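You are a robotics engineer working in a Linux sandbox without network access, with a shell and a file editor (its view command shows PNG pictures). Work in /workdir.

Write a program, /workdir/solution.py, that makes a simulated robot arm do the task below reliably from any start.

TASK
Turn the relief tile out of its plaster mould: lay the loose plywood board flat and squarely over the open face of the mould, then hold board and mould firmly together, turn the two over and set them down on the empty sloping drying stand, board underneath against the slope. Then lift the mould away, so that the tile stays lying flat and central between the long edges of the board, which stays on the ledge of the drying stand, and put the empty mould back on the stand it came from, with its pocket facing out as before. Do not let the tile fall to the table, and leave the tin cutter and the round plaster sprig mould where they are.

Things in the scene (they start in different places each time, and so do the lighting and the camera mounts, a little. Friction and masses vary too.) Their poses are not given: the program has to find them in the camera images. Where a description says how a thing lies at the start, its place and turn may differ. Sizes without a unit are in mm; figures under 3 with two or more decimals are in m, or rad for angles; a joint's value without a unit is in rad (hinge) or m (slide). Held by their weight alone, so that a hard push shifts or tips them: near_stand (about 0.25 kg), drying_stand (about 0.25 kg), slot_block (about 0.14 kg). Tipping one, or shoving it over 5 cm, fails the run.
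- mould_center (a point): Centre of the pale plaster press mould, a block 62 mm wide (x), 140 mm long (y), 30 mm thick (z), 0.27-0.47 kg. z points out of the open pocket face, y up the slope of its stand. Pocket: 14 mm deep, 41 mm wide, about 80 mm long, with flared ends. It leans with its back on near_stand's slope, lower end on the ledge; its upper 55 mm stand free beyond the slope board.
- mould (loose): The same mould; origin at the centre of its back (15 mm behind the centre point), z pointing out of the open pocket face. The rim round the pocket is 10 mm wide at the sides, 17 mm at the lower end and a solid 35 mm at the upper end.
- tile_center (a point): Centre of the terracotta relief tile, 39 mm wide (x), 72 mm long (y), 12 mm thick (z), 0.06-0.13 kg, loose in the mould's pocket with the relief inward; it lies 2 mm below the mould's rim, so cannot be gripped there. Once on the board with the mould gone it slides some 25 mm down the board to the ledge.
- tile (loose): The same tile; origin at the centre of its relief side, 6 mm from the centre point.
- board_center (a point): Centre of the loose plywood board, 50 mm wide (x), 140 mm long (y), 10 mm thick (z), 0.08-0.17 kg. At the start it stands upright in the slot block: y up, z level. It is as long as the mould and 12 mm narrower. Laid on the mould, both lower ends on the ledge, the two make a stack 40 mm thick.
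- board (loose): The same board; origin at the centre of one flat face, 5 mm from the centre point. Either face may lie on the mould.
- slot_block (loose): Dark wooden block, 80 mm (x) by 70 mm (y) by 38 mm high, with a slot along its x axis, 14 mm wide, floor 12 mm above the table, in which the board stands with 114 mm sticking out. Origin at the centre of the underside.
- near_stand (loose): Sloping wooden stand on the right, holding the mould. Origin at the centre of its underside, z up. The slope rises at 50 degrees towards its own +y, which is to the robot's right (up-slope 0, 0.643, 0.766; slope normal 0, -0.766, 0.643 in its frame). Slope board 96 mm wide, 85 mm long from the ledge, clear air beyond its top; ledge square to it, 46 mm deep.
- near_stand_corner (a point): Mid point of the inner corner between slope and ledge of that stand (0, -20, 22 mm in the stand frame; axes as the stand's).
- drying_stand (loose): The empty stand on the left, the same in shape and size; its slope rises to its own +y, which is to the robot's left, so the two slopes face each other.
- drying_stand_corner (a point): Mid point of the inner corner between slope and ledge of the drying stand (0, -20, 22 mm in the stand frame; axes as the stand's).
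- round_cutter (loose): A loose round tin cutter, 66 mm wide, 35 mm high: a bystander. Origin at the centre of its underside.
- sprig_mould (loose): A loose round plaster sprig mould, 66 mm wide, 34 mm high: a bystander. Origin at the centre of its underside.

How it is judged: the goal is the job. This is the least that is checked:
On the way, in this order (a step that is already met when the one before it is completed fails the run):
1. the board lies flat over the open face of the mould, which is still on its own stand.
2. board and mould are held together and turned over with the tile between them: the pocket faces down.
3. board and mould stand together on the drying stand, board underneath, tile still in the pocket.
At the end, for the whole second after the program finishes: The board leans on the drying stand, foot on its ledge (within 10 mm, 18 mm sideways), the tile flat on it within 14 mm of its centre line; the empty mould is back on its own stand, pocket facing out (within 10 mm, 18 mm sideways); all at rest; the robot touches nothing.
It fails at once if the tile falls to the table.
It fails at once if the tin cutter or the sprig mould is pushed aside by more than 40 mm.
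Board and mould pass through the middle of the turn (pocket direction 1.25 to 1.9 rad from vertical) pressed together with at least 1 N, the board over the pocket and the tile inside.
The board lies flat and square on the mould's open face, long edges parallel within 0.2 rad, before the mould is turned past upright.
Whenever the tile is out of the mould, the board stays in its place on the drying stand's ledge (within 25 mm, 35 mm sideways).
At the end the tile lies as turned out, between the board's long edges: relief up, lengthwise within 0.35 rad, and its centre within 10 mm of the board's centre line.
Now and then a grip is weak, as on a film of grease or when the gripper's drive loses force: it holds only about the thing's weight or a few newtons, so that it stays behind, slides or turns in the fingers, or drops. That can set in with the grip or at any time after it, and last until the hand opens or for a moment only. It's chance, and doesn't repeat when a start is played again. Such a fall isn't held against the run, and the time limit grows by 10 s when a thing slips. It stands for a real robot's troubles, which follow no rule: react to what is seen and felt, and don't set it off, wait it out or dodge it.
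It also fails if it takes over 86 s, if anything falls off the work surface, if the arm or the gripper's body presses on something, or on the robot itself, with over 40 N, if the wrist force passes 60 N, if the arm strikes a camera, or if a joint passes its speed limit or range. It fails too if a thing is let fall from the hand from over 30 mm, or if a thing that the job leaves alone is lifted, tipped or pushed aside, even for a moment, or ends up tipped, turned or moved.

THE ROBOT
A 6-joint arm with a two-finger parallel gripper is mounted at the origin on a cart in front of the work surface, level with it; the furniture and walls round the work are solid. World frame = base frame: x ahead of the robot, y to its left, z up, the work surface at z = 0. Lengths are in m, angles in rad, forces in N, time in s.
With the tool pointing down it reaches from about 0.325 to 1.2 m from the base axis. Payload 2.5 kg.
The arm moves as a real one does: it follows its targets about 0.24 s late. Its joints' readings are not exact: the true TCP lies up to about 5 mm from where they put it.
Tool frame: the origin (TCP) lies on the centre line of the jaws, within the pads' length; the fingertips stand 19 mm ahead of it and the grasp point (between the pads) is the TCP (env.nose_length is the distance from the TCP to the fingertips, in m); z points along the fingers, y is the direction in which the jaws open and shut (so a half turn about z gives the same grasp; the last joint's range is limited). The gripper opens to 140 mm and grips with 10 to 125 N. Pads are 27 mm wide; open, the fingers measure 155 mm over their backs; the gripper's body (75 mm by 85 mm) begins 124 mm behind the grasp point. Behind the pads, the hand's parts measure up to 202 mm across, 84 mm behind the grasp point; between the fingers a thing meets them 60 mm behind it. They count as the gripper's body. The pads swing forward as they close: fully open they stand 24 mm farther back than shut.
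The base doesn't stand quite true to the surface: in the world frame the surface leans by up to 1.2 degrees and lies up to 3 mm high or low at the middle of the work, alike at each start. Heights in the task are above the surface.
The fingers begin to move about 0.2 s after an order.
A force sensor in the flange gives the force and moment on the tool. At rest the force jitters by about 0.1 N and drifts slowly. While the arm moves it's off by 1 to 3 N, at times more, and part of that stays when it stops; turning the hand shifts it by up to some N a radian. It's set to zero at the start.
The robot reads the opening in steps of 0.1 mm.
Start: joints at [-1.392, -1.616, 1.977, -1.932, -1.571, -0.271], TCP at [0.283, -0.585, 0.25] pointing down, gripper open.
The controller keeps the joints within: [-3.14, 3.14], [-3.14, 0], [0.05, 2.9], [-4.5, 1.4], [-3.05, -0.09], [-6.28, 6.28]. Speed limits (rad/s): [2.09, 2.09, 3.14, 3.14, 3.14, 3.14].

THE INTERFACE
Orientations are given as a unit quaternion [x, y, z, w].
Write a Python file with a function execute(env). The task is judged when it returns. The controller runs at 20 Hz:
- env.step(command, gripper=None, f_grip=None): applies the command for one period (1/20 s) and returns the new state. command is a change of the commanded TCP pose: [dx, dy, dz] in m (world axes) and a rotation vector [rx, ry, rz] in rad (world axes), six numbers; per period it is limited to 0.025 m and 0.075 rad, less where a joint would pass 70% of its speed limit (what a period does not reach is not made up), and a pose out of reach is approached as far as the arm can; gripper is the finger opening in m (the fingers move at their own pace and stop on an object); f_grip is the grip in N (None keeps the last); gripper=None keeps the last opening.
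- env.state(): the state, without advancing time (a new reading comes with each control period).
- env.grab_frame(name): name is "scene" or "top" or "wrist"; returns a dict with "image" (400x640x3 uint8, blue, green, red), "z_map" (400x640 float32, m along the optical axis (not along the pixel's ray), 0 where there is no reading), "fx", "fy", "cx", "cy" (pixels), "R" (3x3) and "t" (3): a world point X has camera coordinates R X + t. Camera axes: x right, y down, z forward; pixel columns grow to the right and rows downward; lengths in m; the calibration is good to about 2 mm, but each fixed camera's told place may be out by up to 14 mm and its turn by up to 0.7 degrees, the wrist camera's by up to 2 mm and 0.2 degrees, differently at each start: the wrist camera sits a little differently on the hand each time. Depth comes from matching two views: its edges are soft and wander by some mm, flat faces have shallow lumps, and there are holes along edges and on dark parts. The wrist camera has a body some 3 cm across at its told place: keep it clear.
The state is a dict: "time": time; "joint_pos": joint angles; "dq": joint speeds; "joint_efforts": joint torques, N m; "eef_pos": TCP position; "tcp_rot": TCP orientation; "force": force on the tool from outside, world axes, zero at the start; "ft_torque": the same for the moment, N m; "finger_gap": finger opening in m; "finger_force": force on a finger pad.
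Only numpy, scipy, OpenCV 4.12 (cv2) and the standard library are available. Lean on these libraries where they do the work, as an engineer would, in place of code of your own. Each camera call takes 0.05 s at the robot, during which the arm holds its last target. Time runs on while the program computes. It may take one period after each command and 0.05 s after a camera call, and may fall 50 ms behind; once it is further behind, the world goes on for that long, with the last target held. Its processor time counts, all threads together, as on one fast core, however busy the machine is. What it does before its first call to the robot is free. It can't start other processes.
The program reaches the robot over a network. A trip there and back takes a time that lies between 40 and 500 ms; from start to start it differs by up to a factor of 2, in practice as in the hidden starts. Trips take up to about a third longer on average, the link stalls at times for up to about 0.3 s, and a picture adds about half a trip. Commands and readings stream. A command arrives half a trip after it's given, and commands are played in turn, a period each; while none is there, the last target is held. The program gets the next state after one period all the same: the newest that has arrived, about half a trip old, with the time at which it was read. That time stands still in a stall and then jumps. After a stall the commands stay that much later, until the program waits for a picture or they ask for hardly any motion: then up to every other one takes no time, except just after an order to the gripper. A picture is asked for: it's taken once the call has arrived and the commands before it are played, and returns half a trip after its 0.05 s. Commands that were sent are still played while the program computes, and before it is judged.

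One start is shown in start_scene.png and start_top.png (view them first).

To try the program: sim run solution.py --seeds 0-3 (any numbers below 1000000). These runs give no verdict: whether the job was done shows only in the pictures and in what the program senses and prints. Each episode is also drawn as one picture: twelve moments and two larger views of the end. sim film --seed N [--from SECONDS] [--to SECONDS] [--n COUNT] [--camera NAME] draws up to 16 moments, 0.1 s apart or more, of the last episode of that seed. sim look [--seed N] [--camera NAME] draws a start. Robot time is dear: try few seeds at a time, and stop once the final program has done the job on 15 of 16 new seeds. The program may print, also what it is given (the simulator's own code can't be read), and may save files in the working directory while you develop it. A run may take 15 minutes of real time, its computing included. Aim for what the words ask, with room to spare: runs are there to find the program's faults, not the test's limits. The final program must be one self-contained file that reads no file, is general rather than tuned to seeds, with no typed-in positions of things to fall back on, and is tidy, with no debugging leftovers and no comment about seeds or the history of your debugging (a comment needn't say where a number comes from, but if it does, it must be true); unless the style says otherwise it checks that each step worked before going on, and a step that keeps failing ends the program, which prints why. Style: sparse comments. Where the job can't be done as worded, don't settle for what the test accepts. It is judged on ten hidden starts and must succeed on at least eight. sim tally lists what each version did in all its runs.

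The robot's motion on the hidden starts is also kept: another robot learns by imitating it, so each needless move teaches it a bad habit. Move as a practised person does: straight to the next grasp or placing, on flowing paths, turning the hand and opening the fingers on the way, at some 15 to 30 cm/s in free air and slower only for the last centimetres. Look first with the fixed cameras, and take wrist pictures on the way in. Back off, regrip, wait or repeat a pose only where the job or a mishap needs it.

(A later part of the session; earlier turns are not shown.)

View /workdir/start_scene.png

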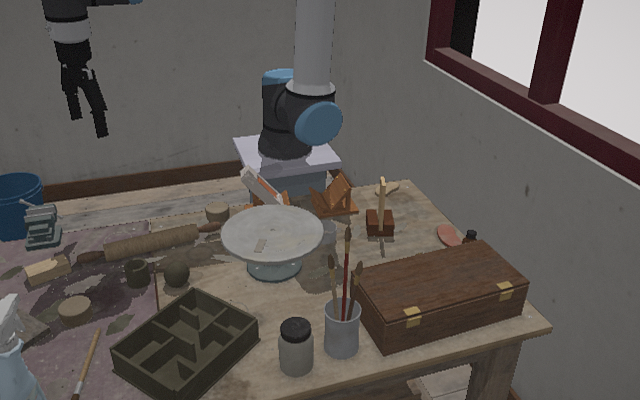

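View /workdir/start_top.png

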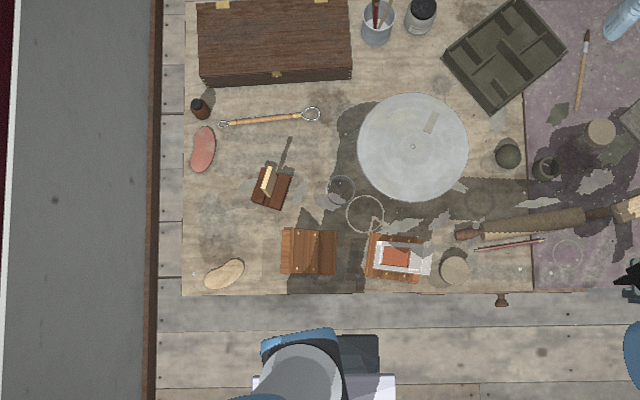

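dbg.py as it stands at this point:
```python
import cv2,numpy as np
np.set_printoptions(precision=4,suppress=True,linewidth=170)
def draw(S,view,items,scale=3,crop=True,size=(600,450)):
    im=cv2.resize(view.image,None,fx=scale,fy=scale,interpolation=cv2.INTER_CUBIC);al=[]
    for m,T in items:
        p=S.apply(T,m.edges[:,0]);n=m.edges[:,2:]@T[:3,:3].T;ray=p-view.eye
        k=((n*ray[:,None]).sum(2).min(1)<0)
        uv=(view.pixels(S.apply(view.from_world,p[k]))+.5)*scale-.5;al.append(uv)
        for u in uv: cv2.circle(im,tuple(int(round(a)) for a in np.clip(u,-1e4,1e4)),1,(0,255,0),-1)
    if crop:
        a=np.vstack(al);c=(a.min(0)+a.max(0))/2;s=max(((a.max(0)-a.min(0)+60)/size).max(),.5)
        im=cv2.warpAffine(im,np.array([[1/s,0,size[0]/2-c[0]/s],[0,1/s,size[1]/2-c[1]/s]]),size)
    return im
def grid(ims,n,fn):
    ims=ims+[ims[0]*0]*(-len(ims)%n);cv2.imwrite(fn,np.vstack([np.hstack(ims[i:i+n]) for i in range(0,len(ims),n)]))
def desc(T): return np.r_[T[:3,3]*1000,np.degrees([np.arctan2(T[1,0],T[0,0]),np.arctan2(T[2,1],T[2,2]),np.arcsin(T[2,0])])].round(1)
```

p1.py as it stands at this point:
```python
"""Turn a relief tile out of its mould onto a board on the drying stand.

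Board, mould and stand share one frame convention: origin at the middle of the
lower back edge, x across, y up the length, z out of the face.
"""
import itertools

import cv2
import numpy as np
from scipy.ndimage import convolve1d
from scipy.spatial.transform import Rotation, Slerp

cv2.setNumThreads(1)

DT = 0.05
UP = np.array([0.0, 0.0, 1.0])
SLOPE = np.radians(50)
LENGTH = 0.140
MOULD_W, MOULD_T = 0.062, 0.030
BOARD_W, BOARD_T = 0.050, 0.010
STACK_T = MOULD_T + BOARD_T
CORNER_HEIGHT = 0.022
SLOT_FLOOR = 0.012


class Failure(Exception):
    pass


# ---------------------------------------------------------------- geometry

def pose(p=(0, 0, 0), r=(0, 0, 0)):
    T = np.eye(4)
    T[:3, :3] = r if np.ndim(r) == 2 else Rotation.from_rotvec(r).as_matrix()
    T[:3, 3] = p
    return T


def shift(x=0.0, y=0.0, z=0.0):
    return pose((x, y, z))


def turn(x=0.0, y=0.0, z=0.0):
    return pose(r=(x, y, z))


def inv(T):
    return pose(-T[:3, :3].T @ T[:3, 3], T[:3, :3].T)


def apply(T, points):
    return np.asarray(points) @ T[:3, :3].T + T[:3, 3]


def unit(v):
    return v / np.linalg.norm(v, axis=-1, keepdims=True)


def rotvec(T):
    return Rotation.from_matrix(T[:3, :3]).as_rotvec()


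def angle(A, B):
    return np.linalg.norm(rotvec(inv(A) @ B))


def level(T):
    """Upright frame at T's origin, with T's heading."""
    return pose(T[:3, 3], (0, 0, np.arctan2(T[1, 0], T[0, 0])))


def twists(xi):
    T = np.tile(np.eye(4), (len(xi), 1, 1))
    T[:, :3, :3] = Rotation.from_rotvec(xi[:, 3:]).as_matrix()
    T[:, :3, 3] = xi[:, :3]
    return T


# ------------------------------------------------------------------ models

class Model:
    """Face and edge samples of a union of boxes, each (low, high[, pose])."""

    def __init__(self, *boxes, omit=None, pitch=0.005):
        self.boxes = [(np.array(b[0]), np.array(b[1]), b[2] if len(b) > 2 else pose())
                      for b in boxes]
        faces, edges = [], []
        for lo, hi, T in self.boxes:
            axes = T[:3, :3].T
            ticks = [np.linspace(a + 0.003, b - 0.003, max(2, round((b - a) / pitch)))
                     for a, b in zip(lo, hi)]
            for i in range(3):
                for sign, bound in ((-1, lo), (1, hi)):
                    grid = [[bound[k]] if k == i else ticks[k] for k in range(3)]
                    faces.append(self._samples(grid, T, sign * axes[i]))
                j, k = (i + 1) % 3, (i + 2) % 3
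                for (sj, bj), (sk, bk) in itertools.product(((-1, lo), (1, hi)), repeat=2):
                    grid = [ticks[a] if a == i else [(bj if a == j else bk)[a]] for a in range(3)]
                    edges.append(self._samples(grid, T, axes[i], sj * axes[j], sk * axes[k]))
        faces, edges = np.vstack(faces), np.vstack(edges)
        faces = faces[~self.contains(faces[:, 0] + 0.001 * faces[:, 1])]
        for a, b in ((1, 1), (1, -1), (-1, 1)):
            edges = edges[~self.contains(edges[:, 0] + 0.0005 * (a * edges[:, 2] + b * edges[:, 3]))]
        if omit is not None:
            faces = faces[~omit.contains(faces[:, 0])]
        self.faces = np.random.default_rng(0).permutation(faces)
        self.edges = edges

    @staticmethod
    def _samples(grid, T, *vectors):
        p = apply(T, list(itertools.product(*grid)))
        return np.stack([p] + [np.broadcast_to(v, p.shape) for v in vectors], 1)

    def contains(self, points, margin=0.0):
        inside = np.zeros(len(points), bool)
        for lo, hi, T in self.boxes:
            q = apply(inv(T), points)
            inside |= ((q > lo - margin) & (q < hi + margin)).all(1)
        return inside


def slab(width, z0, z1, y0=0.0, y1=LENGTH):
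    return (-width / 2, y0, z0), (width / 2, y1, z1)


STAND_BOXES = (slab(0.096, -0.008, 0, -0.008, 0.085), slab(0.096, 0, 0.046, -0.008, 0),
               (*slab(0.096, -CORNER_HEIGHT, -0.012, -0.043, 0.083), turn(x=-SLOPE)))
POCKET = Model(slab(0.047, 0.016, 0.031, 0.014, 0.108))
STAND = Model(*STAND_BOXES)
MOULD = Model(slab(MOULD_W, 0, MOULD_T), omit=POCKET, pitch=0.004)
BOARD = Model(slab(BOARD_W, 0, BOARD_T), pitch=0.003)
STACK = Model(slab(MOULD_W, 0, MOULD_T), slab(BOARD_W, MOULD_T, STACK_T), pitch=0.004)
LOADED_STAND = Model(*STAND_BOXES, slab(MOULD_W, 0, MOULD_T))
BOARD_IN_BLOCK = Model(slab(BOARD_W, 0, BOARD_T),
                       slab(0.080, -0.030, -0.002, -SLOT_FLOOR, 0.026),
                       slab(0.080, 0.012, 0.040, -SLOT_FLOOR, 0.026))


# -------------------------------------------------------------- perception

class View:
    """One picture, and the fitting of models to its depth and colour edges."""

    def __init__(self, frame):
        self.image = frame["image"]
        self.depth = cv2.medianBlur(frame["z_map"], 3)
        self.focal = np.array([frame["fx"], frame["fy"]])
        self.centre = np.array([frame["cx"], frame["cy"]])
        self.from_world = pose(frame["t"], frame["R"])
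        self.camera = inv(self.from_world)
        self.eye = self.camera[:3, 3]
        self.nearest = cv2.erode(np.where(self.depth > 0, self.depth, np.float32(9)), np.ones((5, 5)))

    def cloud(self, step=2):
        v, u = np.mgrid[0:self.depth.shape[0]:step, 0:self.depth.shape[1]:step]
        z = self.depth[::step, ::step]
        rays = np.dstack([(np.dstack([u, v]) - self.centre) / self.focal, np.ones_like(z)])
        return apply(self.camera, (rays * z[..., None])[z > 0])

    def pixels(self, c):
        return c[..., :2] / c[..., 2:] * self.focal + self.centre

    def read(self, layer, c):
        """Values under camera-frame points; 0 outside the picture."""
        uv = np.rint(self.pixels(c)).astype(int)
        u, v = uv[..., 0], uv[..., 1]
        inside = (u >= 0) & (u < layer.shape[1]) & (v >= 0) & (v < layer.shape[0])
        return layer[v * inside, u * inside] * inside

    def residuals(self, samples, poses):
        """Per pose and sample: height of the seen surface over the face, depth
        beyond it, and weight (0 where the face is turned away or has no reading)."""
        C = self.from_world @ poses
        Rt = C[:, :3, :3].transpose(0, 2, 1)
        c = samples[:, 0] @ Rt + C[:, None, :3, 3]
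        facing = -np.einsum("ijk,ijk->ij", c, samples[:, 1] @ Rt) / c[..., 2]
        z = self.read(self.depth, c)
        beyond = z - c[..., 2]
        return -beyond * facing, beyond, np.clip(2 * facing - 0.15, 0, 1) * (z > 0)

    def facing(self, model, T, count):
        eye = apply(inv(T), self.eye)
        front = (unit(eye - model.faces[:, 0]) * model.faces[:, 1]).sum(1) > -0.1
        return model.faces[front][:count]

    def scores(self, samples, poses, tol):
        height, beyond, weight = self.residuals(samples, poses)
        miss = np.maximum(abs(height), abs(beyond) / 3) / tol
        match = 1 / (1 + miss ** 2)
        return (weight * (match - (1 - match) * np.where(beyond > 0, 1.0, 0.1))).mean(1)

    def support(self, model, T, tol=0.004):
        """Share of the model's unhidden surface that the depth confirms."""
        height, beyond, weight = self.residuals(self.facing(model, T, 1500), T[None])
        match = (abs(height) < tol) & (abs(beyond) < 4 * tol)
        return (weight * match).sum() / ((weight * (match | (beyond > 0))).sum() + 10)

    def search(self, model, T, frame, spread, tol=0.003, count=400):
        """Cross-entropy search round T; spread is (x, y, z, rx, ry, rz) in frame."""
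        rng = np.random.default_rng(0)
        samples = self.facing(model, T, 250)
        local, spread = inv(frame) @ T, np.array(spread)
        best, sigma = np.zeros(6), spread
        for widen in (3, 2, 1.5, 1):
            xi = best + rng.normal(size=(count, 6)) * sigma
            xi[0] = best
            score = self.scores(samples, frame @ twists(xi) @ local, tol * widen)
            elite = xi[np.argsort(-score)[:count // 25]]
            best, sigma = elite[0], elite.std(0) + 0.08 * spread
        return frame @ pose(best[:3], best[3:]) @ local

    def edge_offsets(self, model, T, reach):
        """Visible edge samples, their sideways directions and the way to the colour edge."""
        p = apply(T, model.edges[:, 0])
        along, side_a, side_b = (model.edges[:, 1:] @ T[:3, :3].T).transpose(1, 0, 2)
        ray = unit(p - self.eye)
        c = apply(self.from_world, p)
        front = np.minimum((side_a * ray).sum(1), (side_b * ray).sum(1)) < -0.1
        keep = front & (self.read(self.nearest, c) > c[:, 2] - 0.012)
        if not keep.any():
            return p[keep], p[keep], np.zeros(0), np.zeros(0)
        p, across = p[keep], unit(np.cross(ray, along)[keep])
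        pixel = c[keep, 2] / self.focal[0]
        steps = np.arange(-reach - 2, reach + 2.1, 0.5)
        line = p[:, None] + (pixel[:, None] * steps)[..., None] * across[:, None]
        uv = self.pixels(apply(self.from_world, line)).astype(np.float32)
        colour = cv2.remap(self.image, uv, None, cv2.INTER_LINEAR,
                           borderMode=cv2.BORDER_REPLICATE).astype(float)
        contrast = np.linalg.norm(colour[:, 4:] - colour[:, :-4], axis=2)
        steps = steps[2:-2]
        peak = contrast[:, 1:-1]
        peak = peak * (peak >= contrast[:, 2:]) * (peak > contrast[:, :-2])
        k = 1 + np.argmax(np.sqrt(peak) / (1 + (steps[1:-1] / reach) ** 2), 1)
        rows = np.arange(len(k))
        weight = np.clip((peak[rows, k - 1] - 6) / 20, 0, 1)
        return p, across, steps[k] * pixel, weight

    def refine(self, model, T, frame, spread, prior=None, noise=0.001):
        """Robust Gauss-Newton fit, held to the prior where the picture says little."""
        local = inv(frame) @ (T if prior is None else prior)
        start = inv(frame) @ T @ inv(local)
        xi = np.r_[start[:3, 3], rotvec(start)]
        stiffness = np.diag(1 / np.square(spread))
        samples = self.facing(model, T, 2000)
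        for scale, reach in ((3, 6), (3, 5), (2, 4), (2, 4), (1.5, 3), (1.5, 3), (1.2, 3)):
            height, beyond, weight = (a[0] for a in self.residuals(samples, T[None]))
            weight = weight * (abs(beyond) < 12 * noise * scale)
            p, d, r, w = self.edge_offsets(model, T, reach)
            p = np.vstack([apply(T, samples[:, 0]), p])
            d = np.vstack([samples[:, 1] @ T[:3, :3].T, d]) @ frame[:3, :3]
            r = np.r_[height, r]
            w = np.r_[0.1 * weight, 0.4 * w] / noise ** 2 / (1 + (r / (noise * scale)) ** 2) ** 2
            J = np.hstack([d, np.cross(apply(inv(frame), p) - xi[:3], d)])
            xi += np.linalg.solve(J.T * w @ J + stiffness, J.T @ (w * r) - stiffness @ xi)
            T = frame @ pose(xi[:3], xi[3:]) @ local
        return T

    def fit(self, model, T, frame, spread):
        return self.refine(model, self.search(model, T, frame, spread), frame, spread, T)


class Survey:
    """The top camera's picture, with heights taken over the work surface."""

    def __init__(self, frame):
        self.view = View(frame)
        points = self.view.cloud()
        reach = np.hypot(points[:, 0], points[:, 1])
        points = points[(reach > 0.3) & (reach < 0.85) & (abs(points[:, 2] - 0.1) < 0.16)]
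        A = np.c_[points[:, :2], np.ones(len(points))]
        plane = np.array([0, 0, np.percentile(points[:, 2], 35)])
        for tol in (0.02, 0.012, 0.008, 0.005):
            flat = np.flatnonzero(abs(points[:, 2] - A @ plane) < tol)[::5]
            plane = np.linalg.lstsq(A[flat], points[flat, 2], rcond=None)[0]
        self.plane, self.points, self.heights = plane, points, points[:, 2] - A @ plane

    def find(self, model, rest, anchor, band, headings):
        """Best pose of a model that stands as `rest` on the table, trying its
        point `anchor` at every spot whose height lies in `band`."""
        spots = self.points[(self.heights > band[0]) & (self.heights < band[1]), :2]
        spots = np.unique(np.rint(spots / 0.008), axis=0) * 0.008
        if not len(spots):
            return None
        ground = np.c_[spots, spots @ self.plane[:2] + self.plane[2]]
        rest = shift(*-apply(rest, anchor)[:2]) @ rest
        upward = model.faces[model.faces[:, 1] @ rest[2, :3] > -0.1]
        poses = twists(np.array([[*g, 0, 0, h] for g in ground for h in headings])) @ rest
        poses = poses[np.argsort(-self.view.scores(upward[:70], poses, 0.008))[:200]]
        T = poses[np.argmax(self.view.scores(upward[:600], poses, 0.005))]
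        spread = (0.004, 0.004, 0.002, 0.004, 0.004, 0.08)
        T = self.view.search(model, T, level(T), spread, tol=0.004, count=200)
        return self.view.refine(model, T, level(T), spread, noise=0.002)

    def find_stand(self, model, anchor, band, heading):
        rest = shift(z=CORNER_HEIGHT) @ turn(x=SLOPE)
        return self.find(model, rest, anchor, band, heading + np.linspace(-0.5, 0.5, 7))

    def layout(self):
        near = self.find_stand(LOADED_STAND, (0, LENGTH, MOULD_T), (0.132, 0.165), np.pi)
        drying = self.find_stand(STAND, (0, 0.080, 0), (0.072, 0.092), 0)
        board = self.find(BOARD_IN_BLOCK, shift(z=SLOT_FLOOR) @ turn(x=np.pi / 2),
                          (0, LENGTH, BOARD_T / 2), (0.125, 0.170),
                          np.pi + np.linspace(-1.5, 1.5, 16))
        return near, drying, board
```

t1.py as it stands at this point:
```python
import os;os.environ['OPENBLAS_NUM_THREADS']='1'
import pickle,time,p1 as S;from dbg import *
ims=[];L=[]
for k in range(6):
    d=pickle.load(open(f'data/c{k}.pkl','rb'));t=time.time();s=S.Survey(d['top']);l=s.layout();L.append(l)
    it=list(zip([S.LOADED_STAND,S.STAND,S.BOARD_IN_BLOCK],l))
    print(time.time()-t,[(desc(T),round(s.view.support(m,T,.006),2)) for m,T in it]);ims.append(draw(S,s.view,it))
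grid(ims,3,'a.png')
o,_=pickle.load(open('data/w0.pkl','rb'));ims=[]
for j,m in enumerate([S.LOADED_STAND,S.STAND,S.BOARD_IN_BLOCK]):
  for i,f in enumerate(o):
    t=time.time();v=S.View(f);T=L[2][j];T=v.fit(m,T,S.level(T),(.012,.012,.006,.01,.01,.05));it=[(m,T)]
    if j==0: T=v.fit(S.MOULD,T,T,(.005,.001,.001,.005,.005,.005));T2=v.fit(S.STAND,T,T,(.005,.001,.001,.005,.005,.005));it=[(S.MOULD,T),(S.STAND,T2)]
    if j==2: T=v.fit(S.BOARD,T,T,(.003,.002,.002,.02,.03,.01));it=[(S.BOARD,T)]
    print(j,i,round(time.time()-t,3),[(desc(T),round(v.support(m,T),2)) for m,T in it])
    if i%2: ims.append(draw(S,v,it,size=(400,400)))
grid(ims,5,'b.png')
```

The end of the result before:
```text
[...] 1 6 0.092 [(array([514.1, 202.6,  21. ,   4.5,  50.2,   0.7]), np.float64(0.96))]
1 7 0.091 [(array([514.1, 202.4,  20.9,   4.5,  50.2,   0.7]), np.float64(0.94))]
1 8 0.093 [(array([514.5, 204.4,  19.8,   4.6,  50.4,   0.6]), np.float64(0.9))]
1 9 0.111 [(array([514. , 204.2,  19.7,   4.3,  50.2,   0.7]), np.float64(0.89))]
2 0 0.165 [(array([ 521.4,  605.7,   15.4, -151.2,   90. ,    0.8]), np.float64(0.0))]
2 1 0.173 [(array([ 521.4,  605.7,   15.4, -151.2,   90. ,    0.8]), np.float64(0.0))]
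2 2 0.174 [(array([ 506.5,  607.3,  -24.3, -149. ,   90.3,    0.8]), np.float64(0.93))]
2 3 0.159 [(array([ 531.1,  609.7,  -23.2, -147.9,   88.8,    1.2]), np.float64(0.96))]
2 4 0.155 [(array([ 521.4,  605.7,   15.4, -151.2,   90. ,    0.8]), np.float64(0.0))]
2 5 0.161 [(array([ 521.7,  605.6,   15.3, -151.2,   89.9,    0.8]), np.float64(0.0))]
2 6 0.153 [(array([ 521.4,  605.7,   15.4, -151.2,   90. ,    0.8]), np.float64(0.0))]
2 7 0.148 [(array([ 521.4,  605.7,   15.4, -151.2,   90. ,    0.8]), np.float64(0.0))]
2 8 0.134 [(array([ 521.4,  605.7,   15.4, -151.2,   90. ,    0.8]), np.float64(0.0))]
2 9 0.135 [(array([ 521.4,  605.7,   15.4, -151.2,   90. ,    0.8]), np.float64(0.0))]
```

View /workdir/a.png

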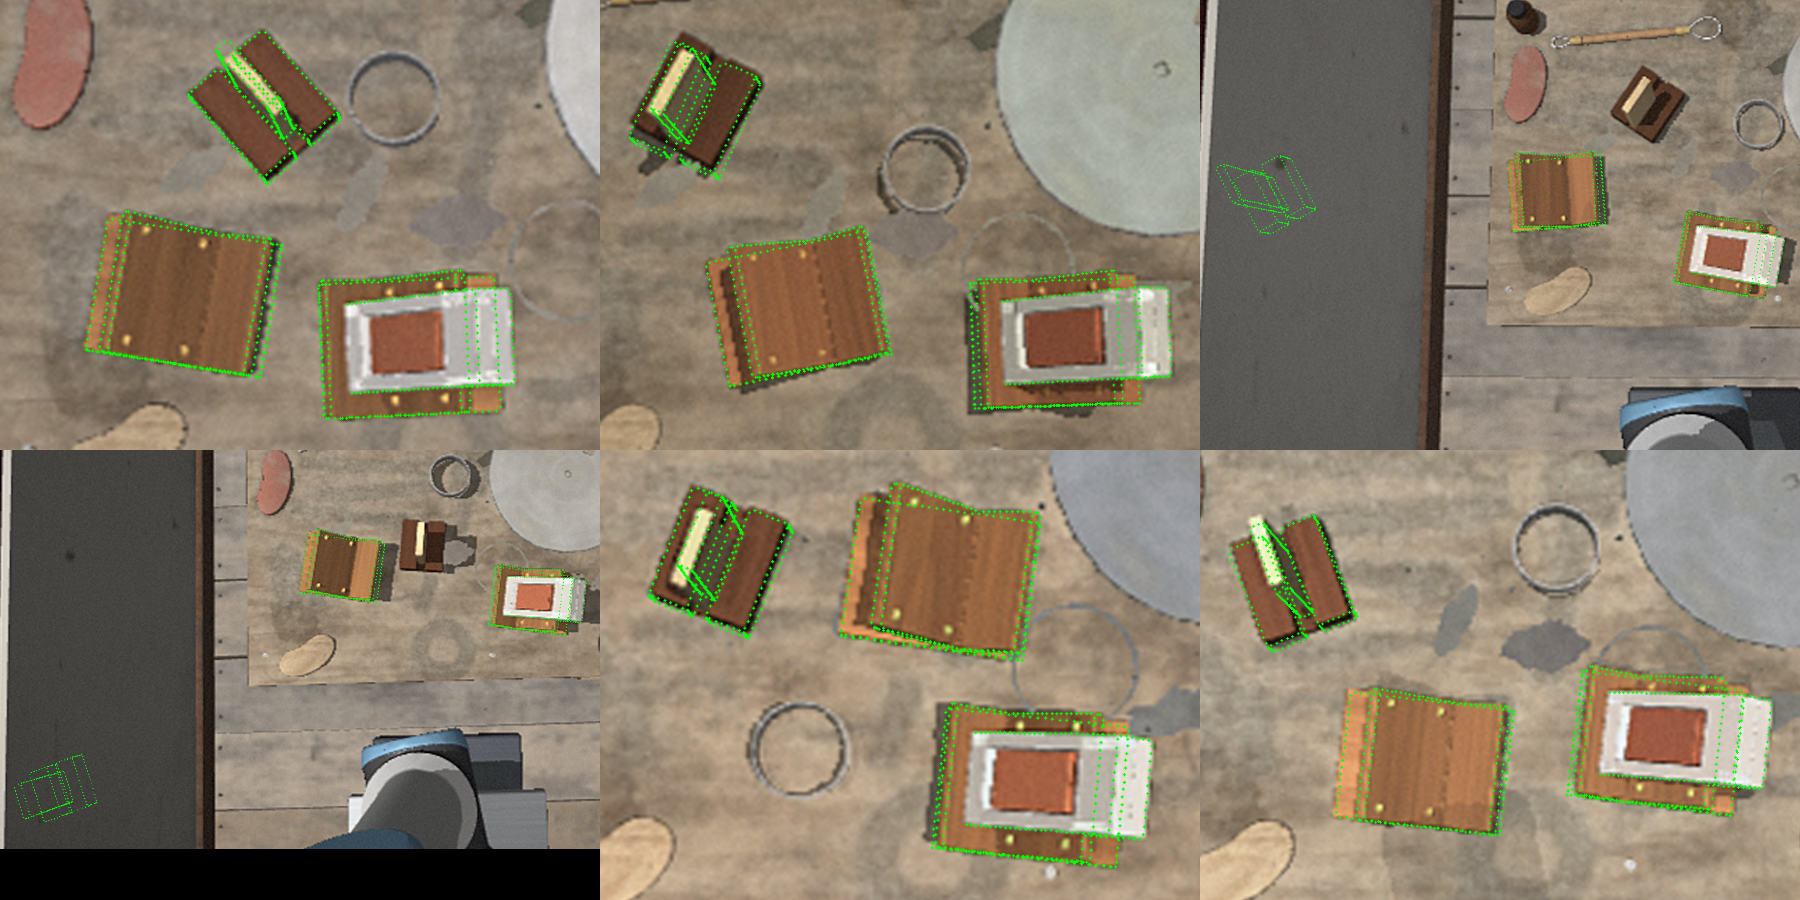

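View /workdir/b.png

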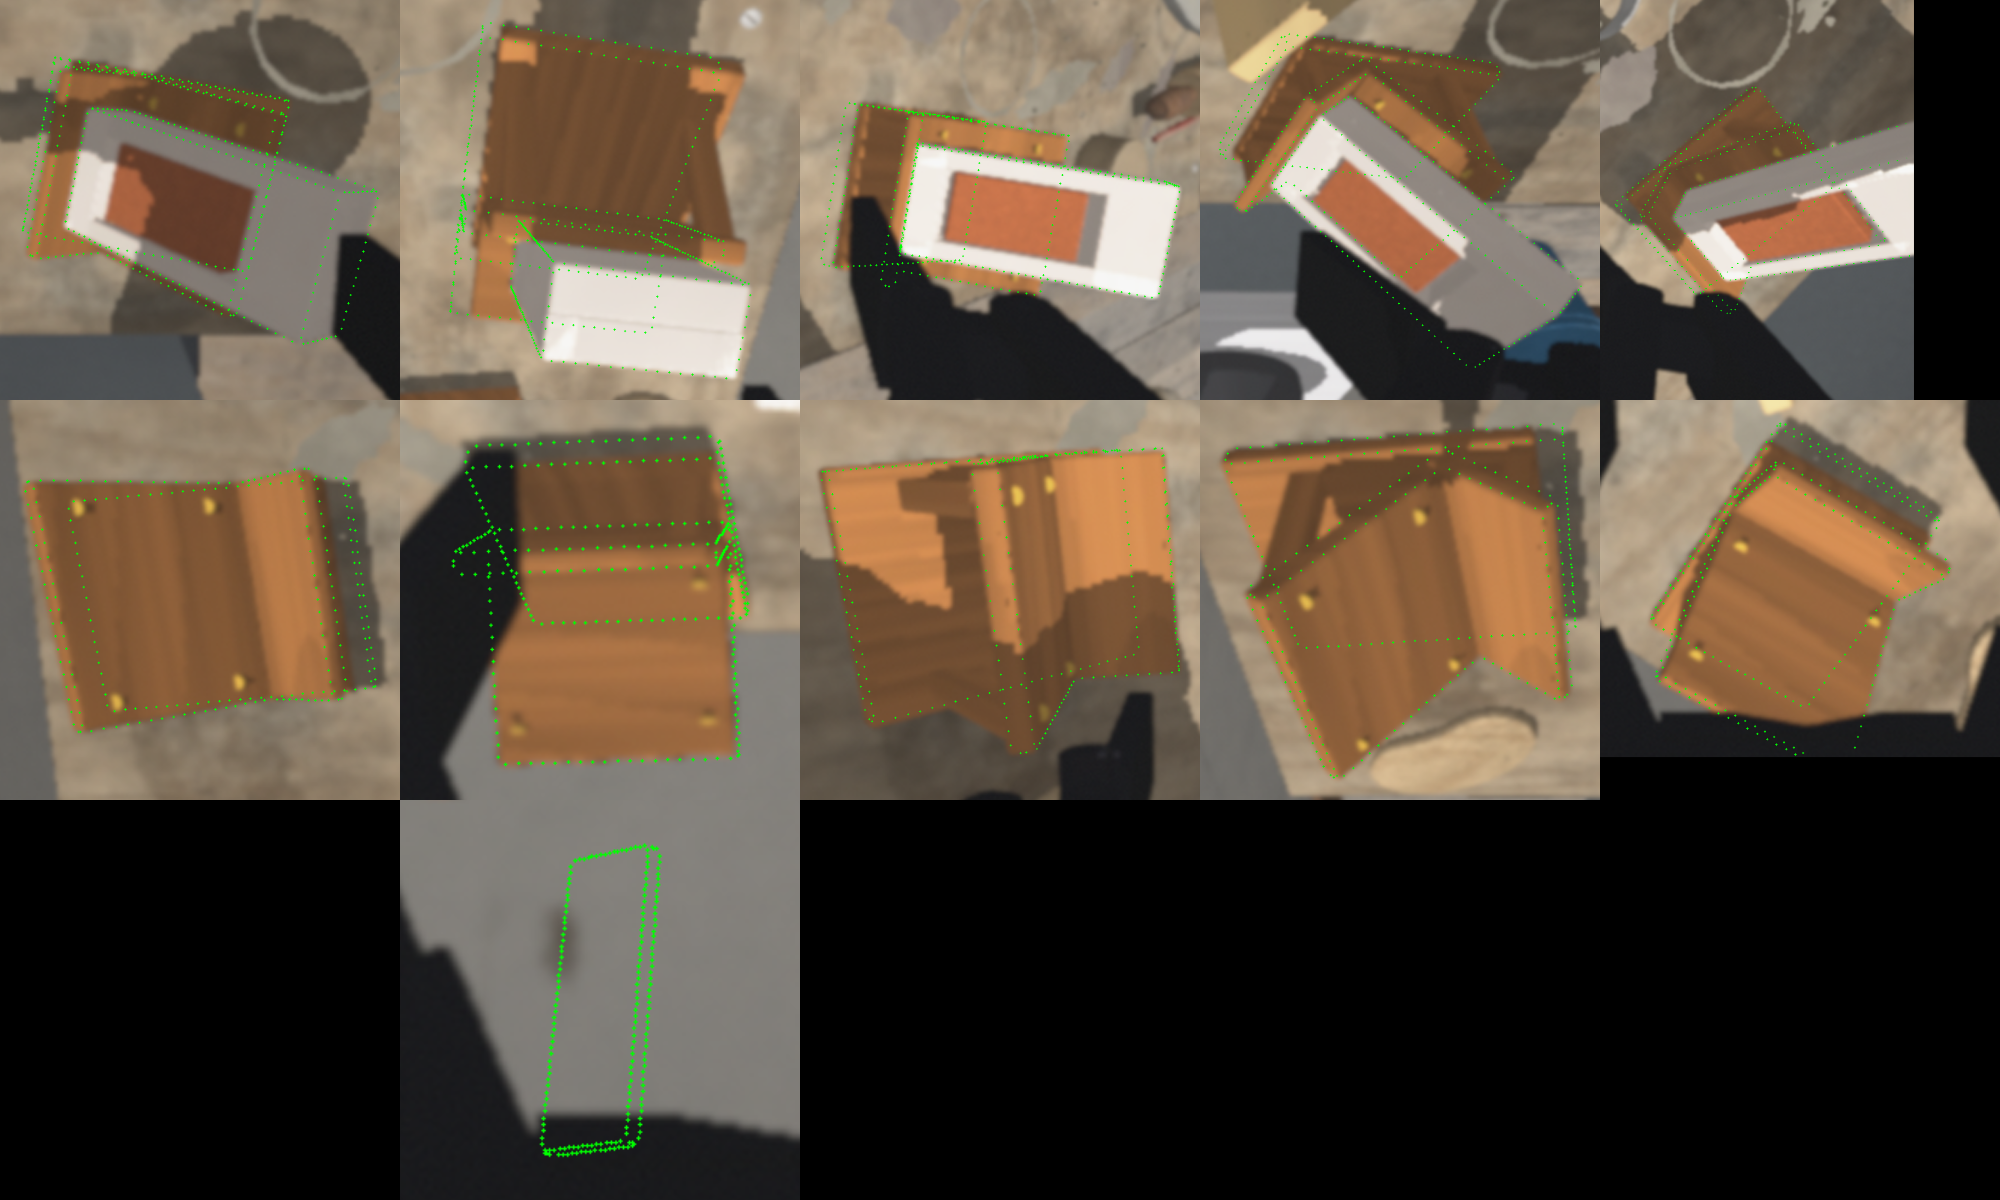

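```bash
cd /workdir; python3 - <<'E'
s=open('p1.py').read()
s=s.replace("-0.043, 0.083","-0.034, 0.083")
a=s.index("    def pixels(self");b=s.index("    def facing(self")
s=s[:a]+'''    def pixels(self, c):
        return c[..., :2] / c[..., 2:] * self.focal + self.centre

    def read(self, layer, x, y, z):
        """Values under camera-frame points; 0 outside the picture."""
        u = (x / z * float(self.focal[0]) + float(self.centre[0] + 0.5)).astype(np.int32)
        v = (y / z * float(self.focal[1]) + float(self.centre[1] + 0.5)).astype(np.int32)
        rows, cols = layer.shape
        inside = (u > 0) & (u < cols) & (v > 0) & (v < rows)
        return layer.take((v * cols + u) * inside) * inside

    def residuals(self, samples, poses):
        """Per pose and sample: height of the seen surface over the face, depth
        beyond it, and weight (0 where the face is turned away or has no reading)."""
        C = (self.from_world @ poses).astype(np.float32)
        p, n = samples.astype(np.float32).transpose(1, 2, 0)
        x, y, z = (C[:, k, :3] @ p + C[:, k, 3:] for k in range(3))
        eye = -np.einsum("nij,ni->nj", C[:, :3, :3], C[:, :3, 3])
        facing = (eye @ n - (p * n).sum(0)) / z
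        seen = self.read(self.depth, x, y, z)
        beyond = seen - z
        return -beyond * facing, beyond, np.clip(2 * facing - 0.15, 0, 1) * (seen > 0)

'''+s[b:]
s=s.replace("self.read(self.nearest, c)","self.read(self.nearest, *c.T)")
s=s.replace("(match - (1 - match) * np.where(beyond > 0, 1.0, 0.1))","(match - (1 - match) * np.where(beyond > 0, 1, np.float32(0.1)))")
s=s.replace('''        self.plane, self.points, self.heights = plane, points, points[:, 2] - A @ plane
''','''        heights = points[:, 2] - A @ plane
        cells = tuple(((points[:, :2] + 1) / 0.02).astype(int).T)
        table = np.zeros((100, 100), np.float32)
        table[cells[0][abs(heights) < 0.005], cells[1][abs(heights) < 0.005]] = 1
        on_table = cv2.blur(table, (13, 13))[cells] > 0.25
        self.plane, self.points, self.heights = plane, points[on_table], heights[on_table]
''')
open('p1.py','w').write(s)
E
cat > p2.py <<'E'


# ------------------------------------------------------------------ motion

FAST, NEAR, SLOW = 0.28, 0.12, 0.03
TURN_RATE = 1.1
WRIST_SPEED = 0.40
WRIST = (0, 0, -0.34)
BLEND = np.hanning(10)[1:-1] / np.hanning(10).sum()


class Slipped(Exception):
    pass


class Arm:
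    def __init__(self, env):
        self.env = env
        self.state = env.state()
        self.target = self.tool()
        self.held_width = None

    def tool(self):
        return pose(self.state["eef_pos"], Rotation.from_quat(self.state["tcp_rot"]).as_matrix())

    def step(self, T=None, gap=None, force=None):
        T = self.target if T is None else T
        command = np.r_[T[:3, 3] - self.target[:3, 3], rotvec(T @ inv(self.target))]
        self.state = self.env.step(command, gripper=gap, f_grip=force)
        self.target = T
        if self.held_width and self.state["finger_gap"] < self.held_width - 0.006:
            raise Slipped

    def move(self, *legs, held=pose(), gap=None):
        """Blended path through (pose, speed) legs of the frame `held` in the tool."""
        keys, times = [self.target @ held], [0.0]
        for T, speed in legs:
            wrist = apply(T @ inv(held), WRIST) - apply(keys[-1] @ inv(held), WRIST)
            times.append(times[-1] + max(np.linalg.norm(T[:3, 3] - keys[-1][:3, 3]) / speed,
                                         np.linalg.norm(wrist) / WRIST_SPEED,
                                         angle(keys[-1], T) / TURN_RATE, 0.01))
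            keys.append(T)
        keys, pad = np.array(keys), len(BLEND) // 2
        t = np.clip(np.arange(1 - pad, np.ceil(times[-1] / DT) + pad + 1) * DT, 0, times[-1])
        p = np.column_stack([np.interp(t, times, keys[:, k, 3]) for k in range(3)])
        q = Slerp(times, Rotation.from_matrix(keys[:, :3, :3]))(t).as_quat()
        q[1:] *= np.cumprod(np.sign((q[1:] * q[:-1]).sum(1)))[:, None]
        p, q = (convolve1d(a, BLEND, axis=0, mode="nearest") for a in (p, q))
        for position, R in zip(p, Rotation.from_quat(q).as_matrix()):
            self.step(pose(position, R) @ inv(held), gap)
            gap = None

    def close(self, width, force):
        """Grip; true if the fingers stop on something of that width."""
        self.step(gap=0.0, force=force)
        readings = []
        for _ in range(80):
            self.step()
            readings.append((self.state["time"], self.state["finger_gap"]))
            now, gap = readings[-1]
            earlier = [g for t, g in readings if t <= now - 0.09]
            if gap < width - 0.006:
                return False
            if gap < width + 0.006 and earlier and abs(earlier[-1] - gap) < 0.0004:
                self.held_width = width
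                return True
        return False

    def open(self, gap):
        self.held_width = None
        wanted = min(self.state["finger_gap"] + 0.015, gap - 0.002)
        self.step(gap=gap)
        for _ in range(60):
            if self.state["finger_gap"] >= wanted:
                return
            self.step()
        raise Failure("the fingers do not open")

    def look(self):
        view = View(self.env.grab_frame("wrist"))
        self.state = self.env.state()
        return view
E
cat > p3.py <<'E'


# -------------------------------------------------------------------- task

GRIP_Y = LENGTH - 0.022
EDGEWISE = pose(r=np.array([[0, 1, 0], [0, 0, -1], [-1, 0, 0]]))
FACEWISE = pose(r=np.array([[-1, 0, 0], [0, 0, -1], [0, -1, 0]]))
BOARD_GRIP = shift(0, GRIP_Y, 0.016) @ EDGEWISE
STACK_GRIP = shift(0, GRIP_Y, 0.0215) @ FACEWISE
MOULD_GRIP = shift(0, GRIP_Y, 0.012) @ EDGEWISE
ON_MOULD = shift(z=MOULD_T)
FLIPPED = shift(z=STACK_T) @ turn(y=np.pi)
CARRY_HEIGHT = 0.115

COARSE = (0.012, 0.012, 0.006, 0.008, 0.008, 0.05)
FINE = (0.003, 0.003, 0.002, 0.005, 0.005, 0.01)
IN_HAND = (0.004, 0.002, 0.004, 0.005, 0.03, 0.005)


def raised(T, dz):
    return shift(z=dz) @ T


def at_height(T, z):
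    return raised(T, max(0.0, z - T[2, 3]))


def between(A, B, f, turned=None):
    R = Rotation.from_rotvec(rotvec(B @ inv(A)) * (f if turned is None else turned)).as_matrix()
    return pose(A[:3, 3] + f * (B[:3, 3] - A[:3, 3]), R @ A[:3, :3])


class Job:
    def __init__(self, env):
        self.env = env
        self.arm = Arm(env)
        self.camera = inv(self.arm.tool()) @ self.arm.look().camera
        self.near, self.drying, self.board = Survey(env.grab_frame("top")).layout()

    def in_hand(self, view, model, grip):
        tool = view.camera @ inv(self.camera)
        T = view.fit(model, tool @ inv(grip), tool, IN_HAND)
        return inv(tool) @ T

    def carry(self, held, lift, seat, goal):
        hover = seat @ shift(0, 0.030, 0.042) @ turn(x=0.2) @ inv(seat) @ goal
        hover = at_height(hover, CARRY_HEIGHT - 0.015)
        start = lift[-1][0]
        self.arm.move(*lift, (at_height(between(start, hover, 0.1, 0.05), CARRY_HEIGHT - 0.015), FAST),
                      (at_height(between(start, hover, 0.5), CARRY_HEIGHT + 0.005), FAST), (hover, FAST), held=held)

    def set_down(self, held, seat, goal):
        def off(y, z):
            return seat @ shift(0, y, z) @ inv(seat) @ goal
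        self.arm.move((off(0.010, 0.009), NEAR), (off(0.0015, 0.001), SLOW), held=held)
        self.arm.step()
        self.arm.open(0.100)

    def run(self):
        arm = self.arm
        grip = self.board @ BOARD_GRIP
        arm.move((raised(self.board @ shift(z=-0.035) @ BOARD_GRIP, 0.085), FAST), gap=0.085)
        view = arm.look()
        T = view.fit(BOARD_IN_BLOCK, self.board, level(self.board), COARSE)
        error = shift(*(T[:3, 3] - self.board[:3, 3]))
        self.near, self.drying = error @ self.near, error @ self.drying
        self.board = view.fit(BOARD, T, T, (0.004, 0.001, 0.002, 0.02, 0.03, 0.005))
        grip = self.board @ BOARD_GRIP
        arm.move((raised(grip, 0.045), FAST), (grip, NEAR))
        if not arm.close(BOARD_W, 40):
            raise Failure("no board")
        self.carry(inv(BOARD_GRIP), [(raised(self.board, 0.035), NEAR)], self.near, self.near @ ON_MOULD)
        view = arm.look()
        held = self.in_hand(view, BOARD, BOARD_GRIP)
        self.near = view.fit(LOADED_STAND, self.near, level(self.near), (0.006, 0.006, 0.004, 0.008, 0.008, 0.015))
        self.mould = view.fit(MOULD, self.near, self.near, (0.003, 0.001, 0.001, 0.005, 0.005, 0.005))
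        self.set_down(held, self.mould, self.mould @ ON_MOULD)
        view = arm.look()
        self.mould = view.fit(MOULD, self.mould, level(self.mould), FINE)
        T = self.mould @ ON_MOULD
        self.board = view.fit(BOARD, T, T, FINE)
        arm.move((self.mould @ STACK_GRIP, NEAR))
        if not arm.close(STACK_T, 80):
            raise Failure("no stack")
        self.carry(inv(STACK_GRIP), [(self.mould @ shift(0, 0.012, 0.008), NEAR / 2)], self.drying, self.drying @ FLIPPED)
        view = arm.look()
        held = self.in_hand(view, STACK, STACK_GRIP)
        self.drying = view.fit(STAND, self.drying, level(self.drying), (0.006, 0.006, 0.004, 0.008, 0.008, 0.015))
        self.set_down(held, self.drying, self.drying @ FLIPPED)
        view = arm.look()
        T = self.drying @ FLIPPED
        self.mould = view.fit(STACK, T, level(T), FINE)
        arm.move((self.mould @ MOULD_GRIP, NEAR))
        if not arm.close(MOULD_W, 60):
            raise Failure("no mould")
        self.carry(inv(MOULD_GRIP), [(self.mould @ shift(0, 0.003, -0.018), SLOW), (self.mould @ shift(0, 0.012, -0.035), NEAR)], self.near, self.near)
        view = arm.look()
        held = self.in_hand(view, MOULD, MOULD_GRIP)
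        self.near = view.fit(STAND, self.near, level(self.near), FINE)
        self.set_down(held, self.near, self.near)
        view = arm.look()
        self.mould = view.fit(MOULD, self.near, level(self.near), FINE)
        arm.move((arm.target @ shift(z=-0.05), NEAR), (raised(arm.target @ shift(z=-0.06), 0.04), FAST))
        arm.look()
        self.env.grab_frame("top")


def execute(env):
    try:
        Job(env).run()
    except Failure as reason:
        print("Stopped:", reason)
E
cat > hook.py <<'E'


import pickle, os, traceback
_exec = execute
def execute(env):
    log=dict(steps=[],frames=[],fits=[]); 
    class W:
        nose_length=env.nose_length
        def state(s): return env.state()
        def step(s,c,gripper=None,f_grip=None):
            c,gripper,f_grip=FAULT(env,c,gripper,f_grip)
            r=env.step(c,gripper=gripper,f_grip=f_grip); log['steps'].append((c,gripper,f_grip,r)); return r
        def grab_frame(s,n):
            f=env.grab_frame(n); f['name']=n; f['i']=len(log['frames']); f['time']=env.state()['time']; f['step']=len(log['steps']); log['frames'].append(f); return f
    vi=View.__init__; vr=View.refine
    def init(s,f,*a,**k): vi(s,f,*a,**k); s.i=f['i']
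    def refine(s,m,T,fr,sp,prior=None,**k):
        R=vr(s,m,T,fr,sp,prior,**k); nm=[n for n,v in globals().items() if v is m]
        log['fits'].append((s.i,nm[0] if nm else m,T if prior is None else prior,R)); return R
    View.__init__=init; View.refine=refine
    try: _exec(W())
    except Exception: print(traceback.format_exc())
    View.__init__=vi; View.refine=vr
    import zlib
    tag='%04x'%(zlib.crc32(log['frames'][0]['R'].tobytes()+log['frames'][1]['t'].tobytes())&0xffff)
    print('log',tag,'t=%.1f'%env.state()['time'])
    pickle.dump(log,open(f'/workdir/data/{tag}.pkl','wb'))
def FAULT(env,c,g,f): return c,g,f
E
cat > show.py <<'E'
import os;os.environ['OPENBLAS_NUM_THREADS']='1'
import sys,pickle,solution as S;from dbg import *
for tag in sys.argv[1:]:
  L=pickle.load(open(f'data/{tag}.pkl','rb'));ims=[];print(tag)
  for f in L['frames']:
    v=S.View(f);it={}
    for i,m,T0,T in L['fits']:
        if i==f['i']:
            it[m]=(getattr(S,m),T);D=S.inv(T0)@T
            print(i,'%.1f'%f['time'],m.ljust(14),desc(T),'d',(D[:3,3]*1e3).round(1),np.degrees(S.rotvec(D)).round(1),'sup %.2f'%v.support(it[m][0],T))
    if f['i']: ims.append(draw(S,v,list(it.values()),size=(500,400)) if it else cv2.resize(f['image'],(500,400)))
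  grid(ims,4,f'{tag}.png' if 0 else 'a.png')
E
cat > tr.py <<'E'
import sys,pickle;from dbg import *
L=pickle.load(open(f'data/{sys.argv[1]}.pkl','rb'));st=L['steps']
if len(sys.argv)>2:
  for c,g,f,r in st:
    if float(sys.argv[2])<=r['time']<=float(sys.argv[3]): print('%.2f'%r['time'],(r['eef_pos']*1e3).round(1),r['force'].round(1),'%.1f %.1f'%(r['finger_gap']*1e3,r['finger_force']),g,f)
else:
  im=np.full((900,1900,3),255,'u1');t=np.array([s[3]['time'] for s in st]);k=1880/t[-1]
  def pl(y,y0,sc,col): cv2.polylines(im,[np.c_[t*k,y0-np.array(y)*sc].astype('i4')],False,col)
  for x in range(int(t[-1])+1): cv2.line(im,(int(x*k),0),(int(x*k),900),(230,230,230));cv2.putText(im,str(x),(int(x*k),12),0,.4,(0,0,0))
  for y in range(0,900,50): cv2.line(im,(0,y),(1900,y),(230,230,230))
  for j,c in enumerate([(0,0,255),(0,160,0),(255,0,0)]): pl([s[3]['force'][j] for s in st],200,10,c)
  pl([s[3]['finger_gap'] for s in st],650,2000,(0,0,0));pl([s[3]['finger_force'] for s in st],650,2,(0,0,255))
  pl([np.linalg.norm(s[0][:3])*20 for s in st],900,500,(0,0,0));pl([np.linalg.norm(s[0][3:])*20 for s in st],900,100,(255,0,0))
  for f in L['frames']: cv2.line(im,(int(f['time']*k),650),(int(f['time']*k),700),(0,160,0),2)
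  cv2.imwrite('b.png',im)
E
cat > mk.sh <<'E'
cat p1.py p2.py p3.py > solution.py; cat solution.py hook.py > dev.py
E
sh mk.sh; python3 t1.py | head -8; sim run dev.py --seeds 0
```

```text
0.13947296142578125 [(array([ 448.1,   25. ,   26.6, -178.3,   50.2,   -0.2]), np.float32(0.82)), (array([483.7, 143.8,  26.1,  -9.7,  49.8,   0.5]), np.float32(0.85)), (array([ 626.2,  102.7,   18. , -138.7,   90. ,    0.1]), np.float32(0.68))]
0.1536245346069336 [(array([ 442.9,  -89.6,   13.6, -178.8,   49.8,   -0.4]), np.float32(0.82)), (array([476.8,  66.6,  19. ,  10.6,  51.3,   0.4]), np.float32(0.76)), (array([623.5, 158.5,   9.7, 155.9,  90.5,  -0.3]), np.float32(0.75))]
0.12353157997131348 [(array([438.2,  14.5,  25.3, 169.1,  50.1,   0.2]), np.float32(0.82)), (array([523.3, 206.7,  24. ,   4.6,  50.5,  -0.1]), np.float32(0.84)), (array([638.2,  97. ,  13.3, 146.6,  90.3,  -0.3]), np.float32(0.71))]
0.14450597763061523 [(array([ 469.4, -120.9,   31.5,  170.3,   50.3,    0. ]), np.float32(0.82)), (array([526.6, 144.6,  35.2,  -9. ,  50.1,  -0.2]), np.float32(0.82)), (array([556.5,  27.6,  21.4, 174.6,  89.6,   0. ]), np.float32(0.63))]
0.13767600059509277 [(array([429. , -47.5,   6.4, 172.4,  51. ,   0.2]), np.float32(0.86)), (array([568.4, -29.5,  11.9,  -9.2,  50.6,   0.4]), np.float32(0.8)), (array([583.8, 137. ,  -4.2, 156.7,  90.1,   0.1]), np.float32(0.81))]
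0.1273953914642334 [(array([455.5, -77.5,   5.9, 171. ,  49.8,   0.1]), np.float32(0.81)), (array([441.4,  59.9,   6.9,  -8.2,  49.6,  -0.3]), np.float32(0.86)), (array([ 585.7,  172.5,   -3.2, -159.2,   89.7,   -0.1]), np.float32(0.68))]
0 0 0.098 [(array([429.7,  11.4,  18.2, 169.6,  49.9,  -0.7]), np.float32(0.96)), (array([431.3,  10.7,  18.1, 169.7,  49.9,  -0.8]), np.float32(0.91))]
0 1 0.109 [(array([429.6,  11.4,  18.4, 169.4,  49.9,  -0.5]), np.float32(0.96)), (array([431.4,  10.6,  18.4, 169.5,  49.9,  -0.6]), np.float32(0.92))]
seed 0: ran (26.11 s, 0.07 s of it while the program computed)
  peaks (forces smoothed over 0.04 s; joint_speed as a share of its limit): {'wrist_N': 8.39, 'joint_speed': 0.46}
  printed:
    log bb1e t=24.8
seed 0 drawn, picture: /workdir/pics/film_8_0.png
1 run
```

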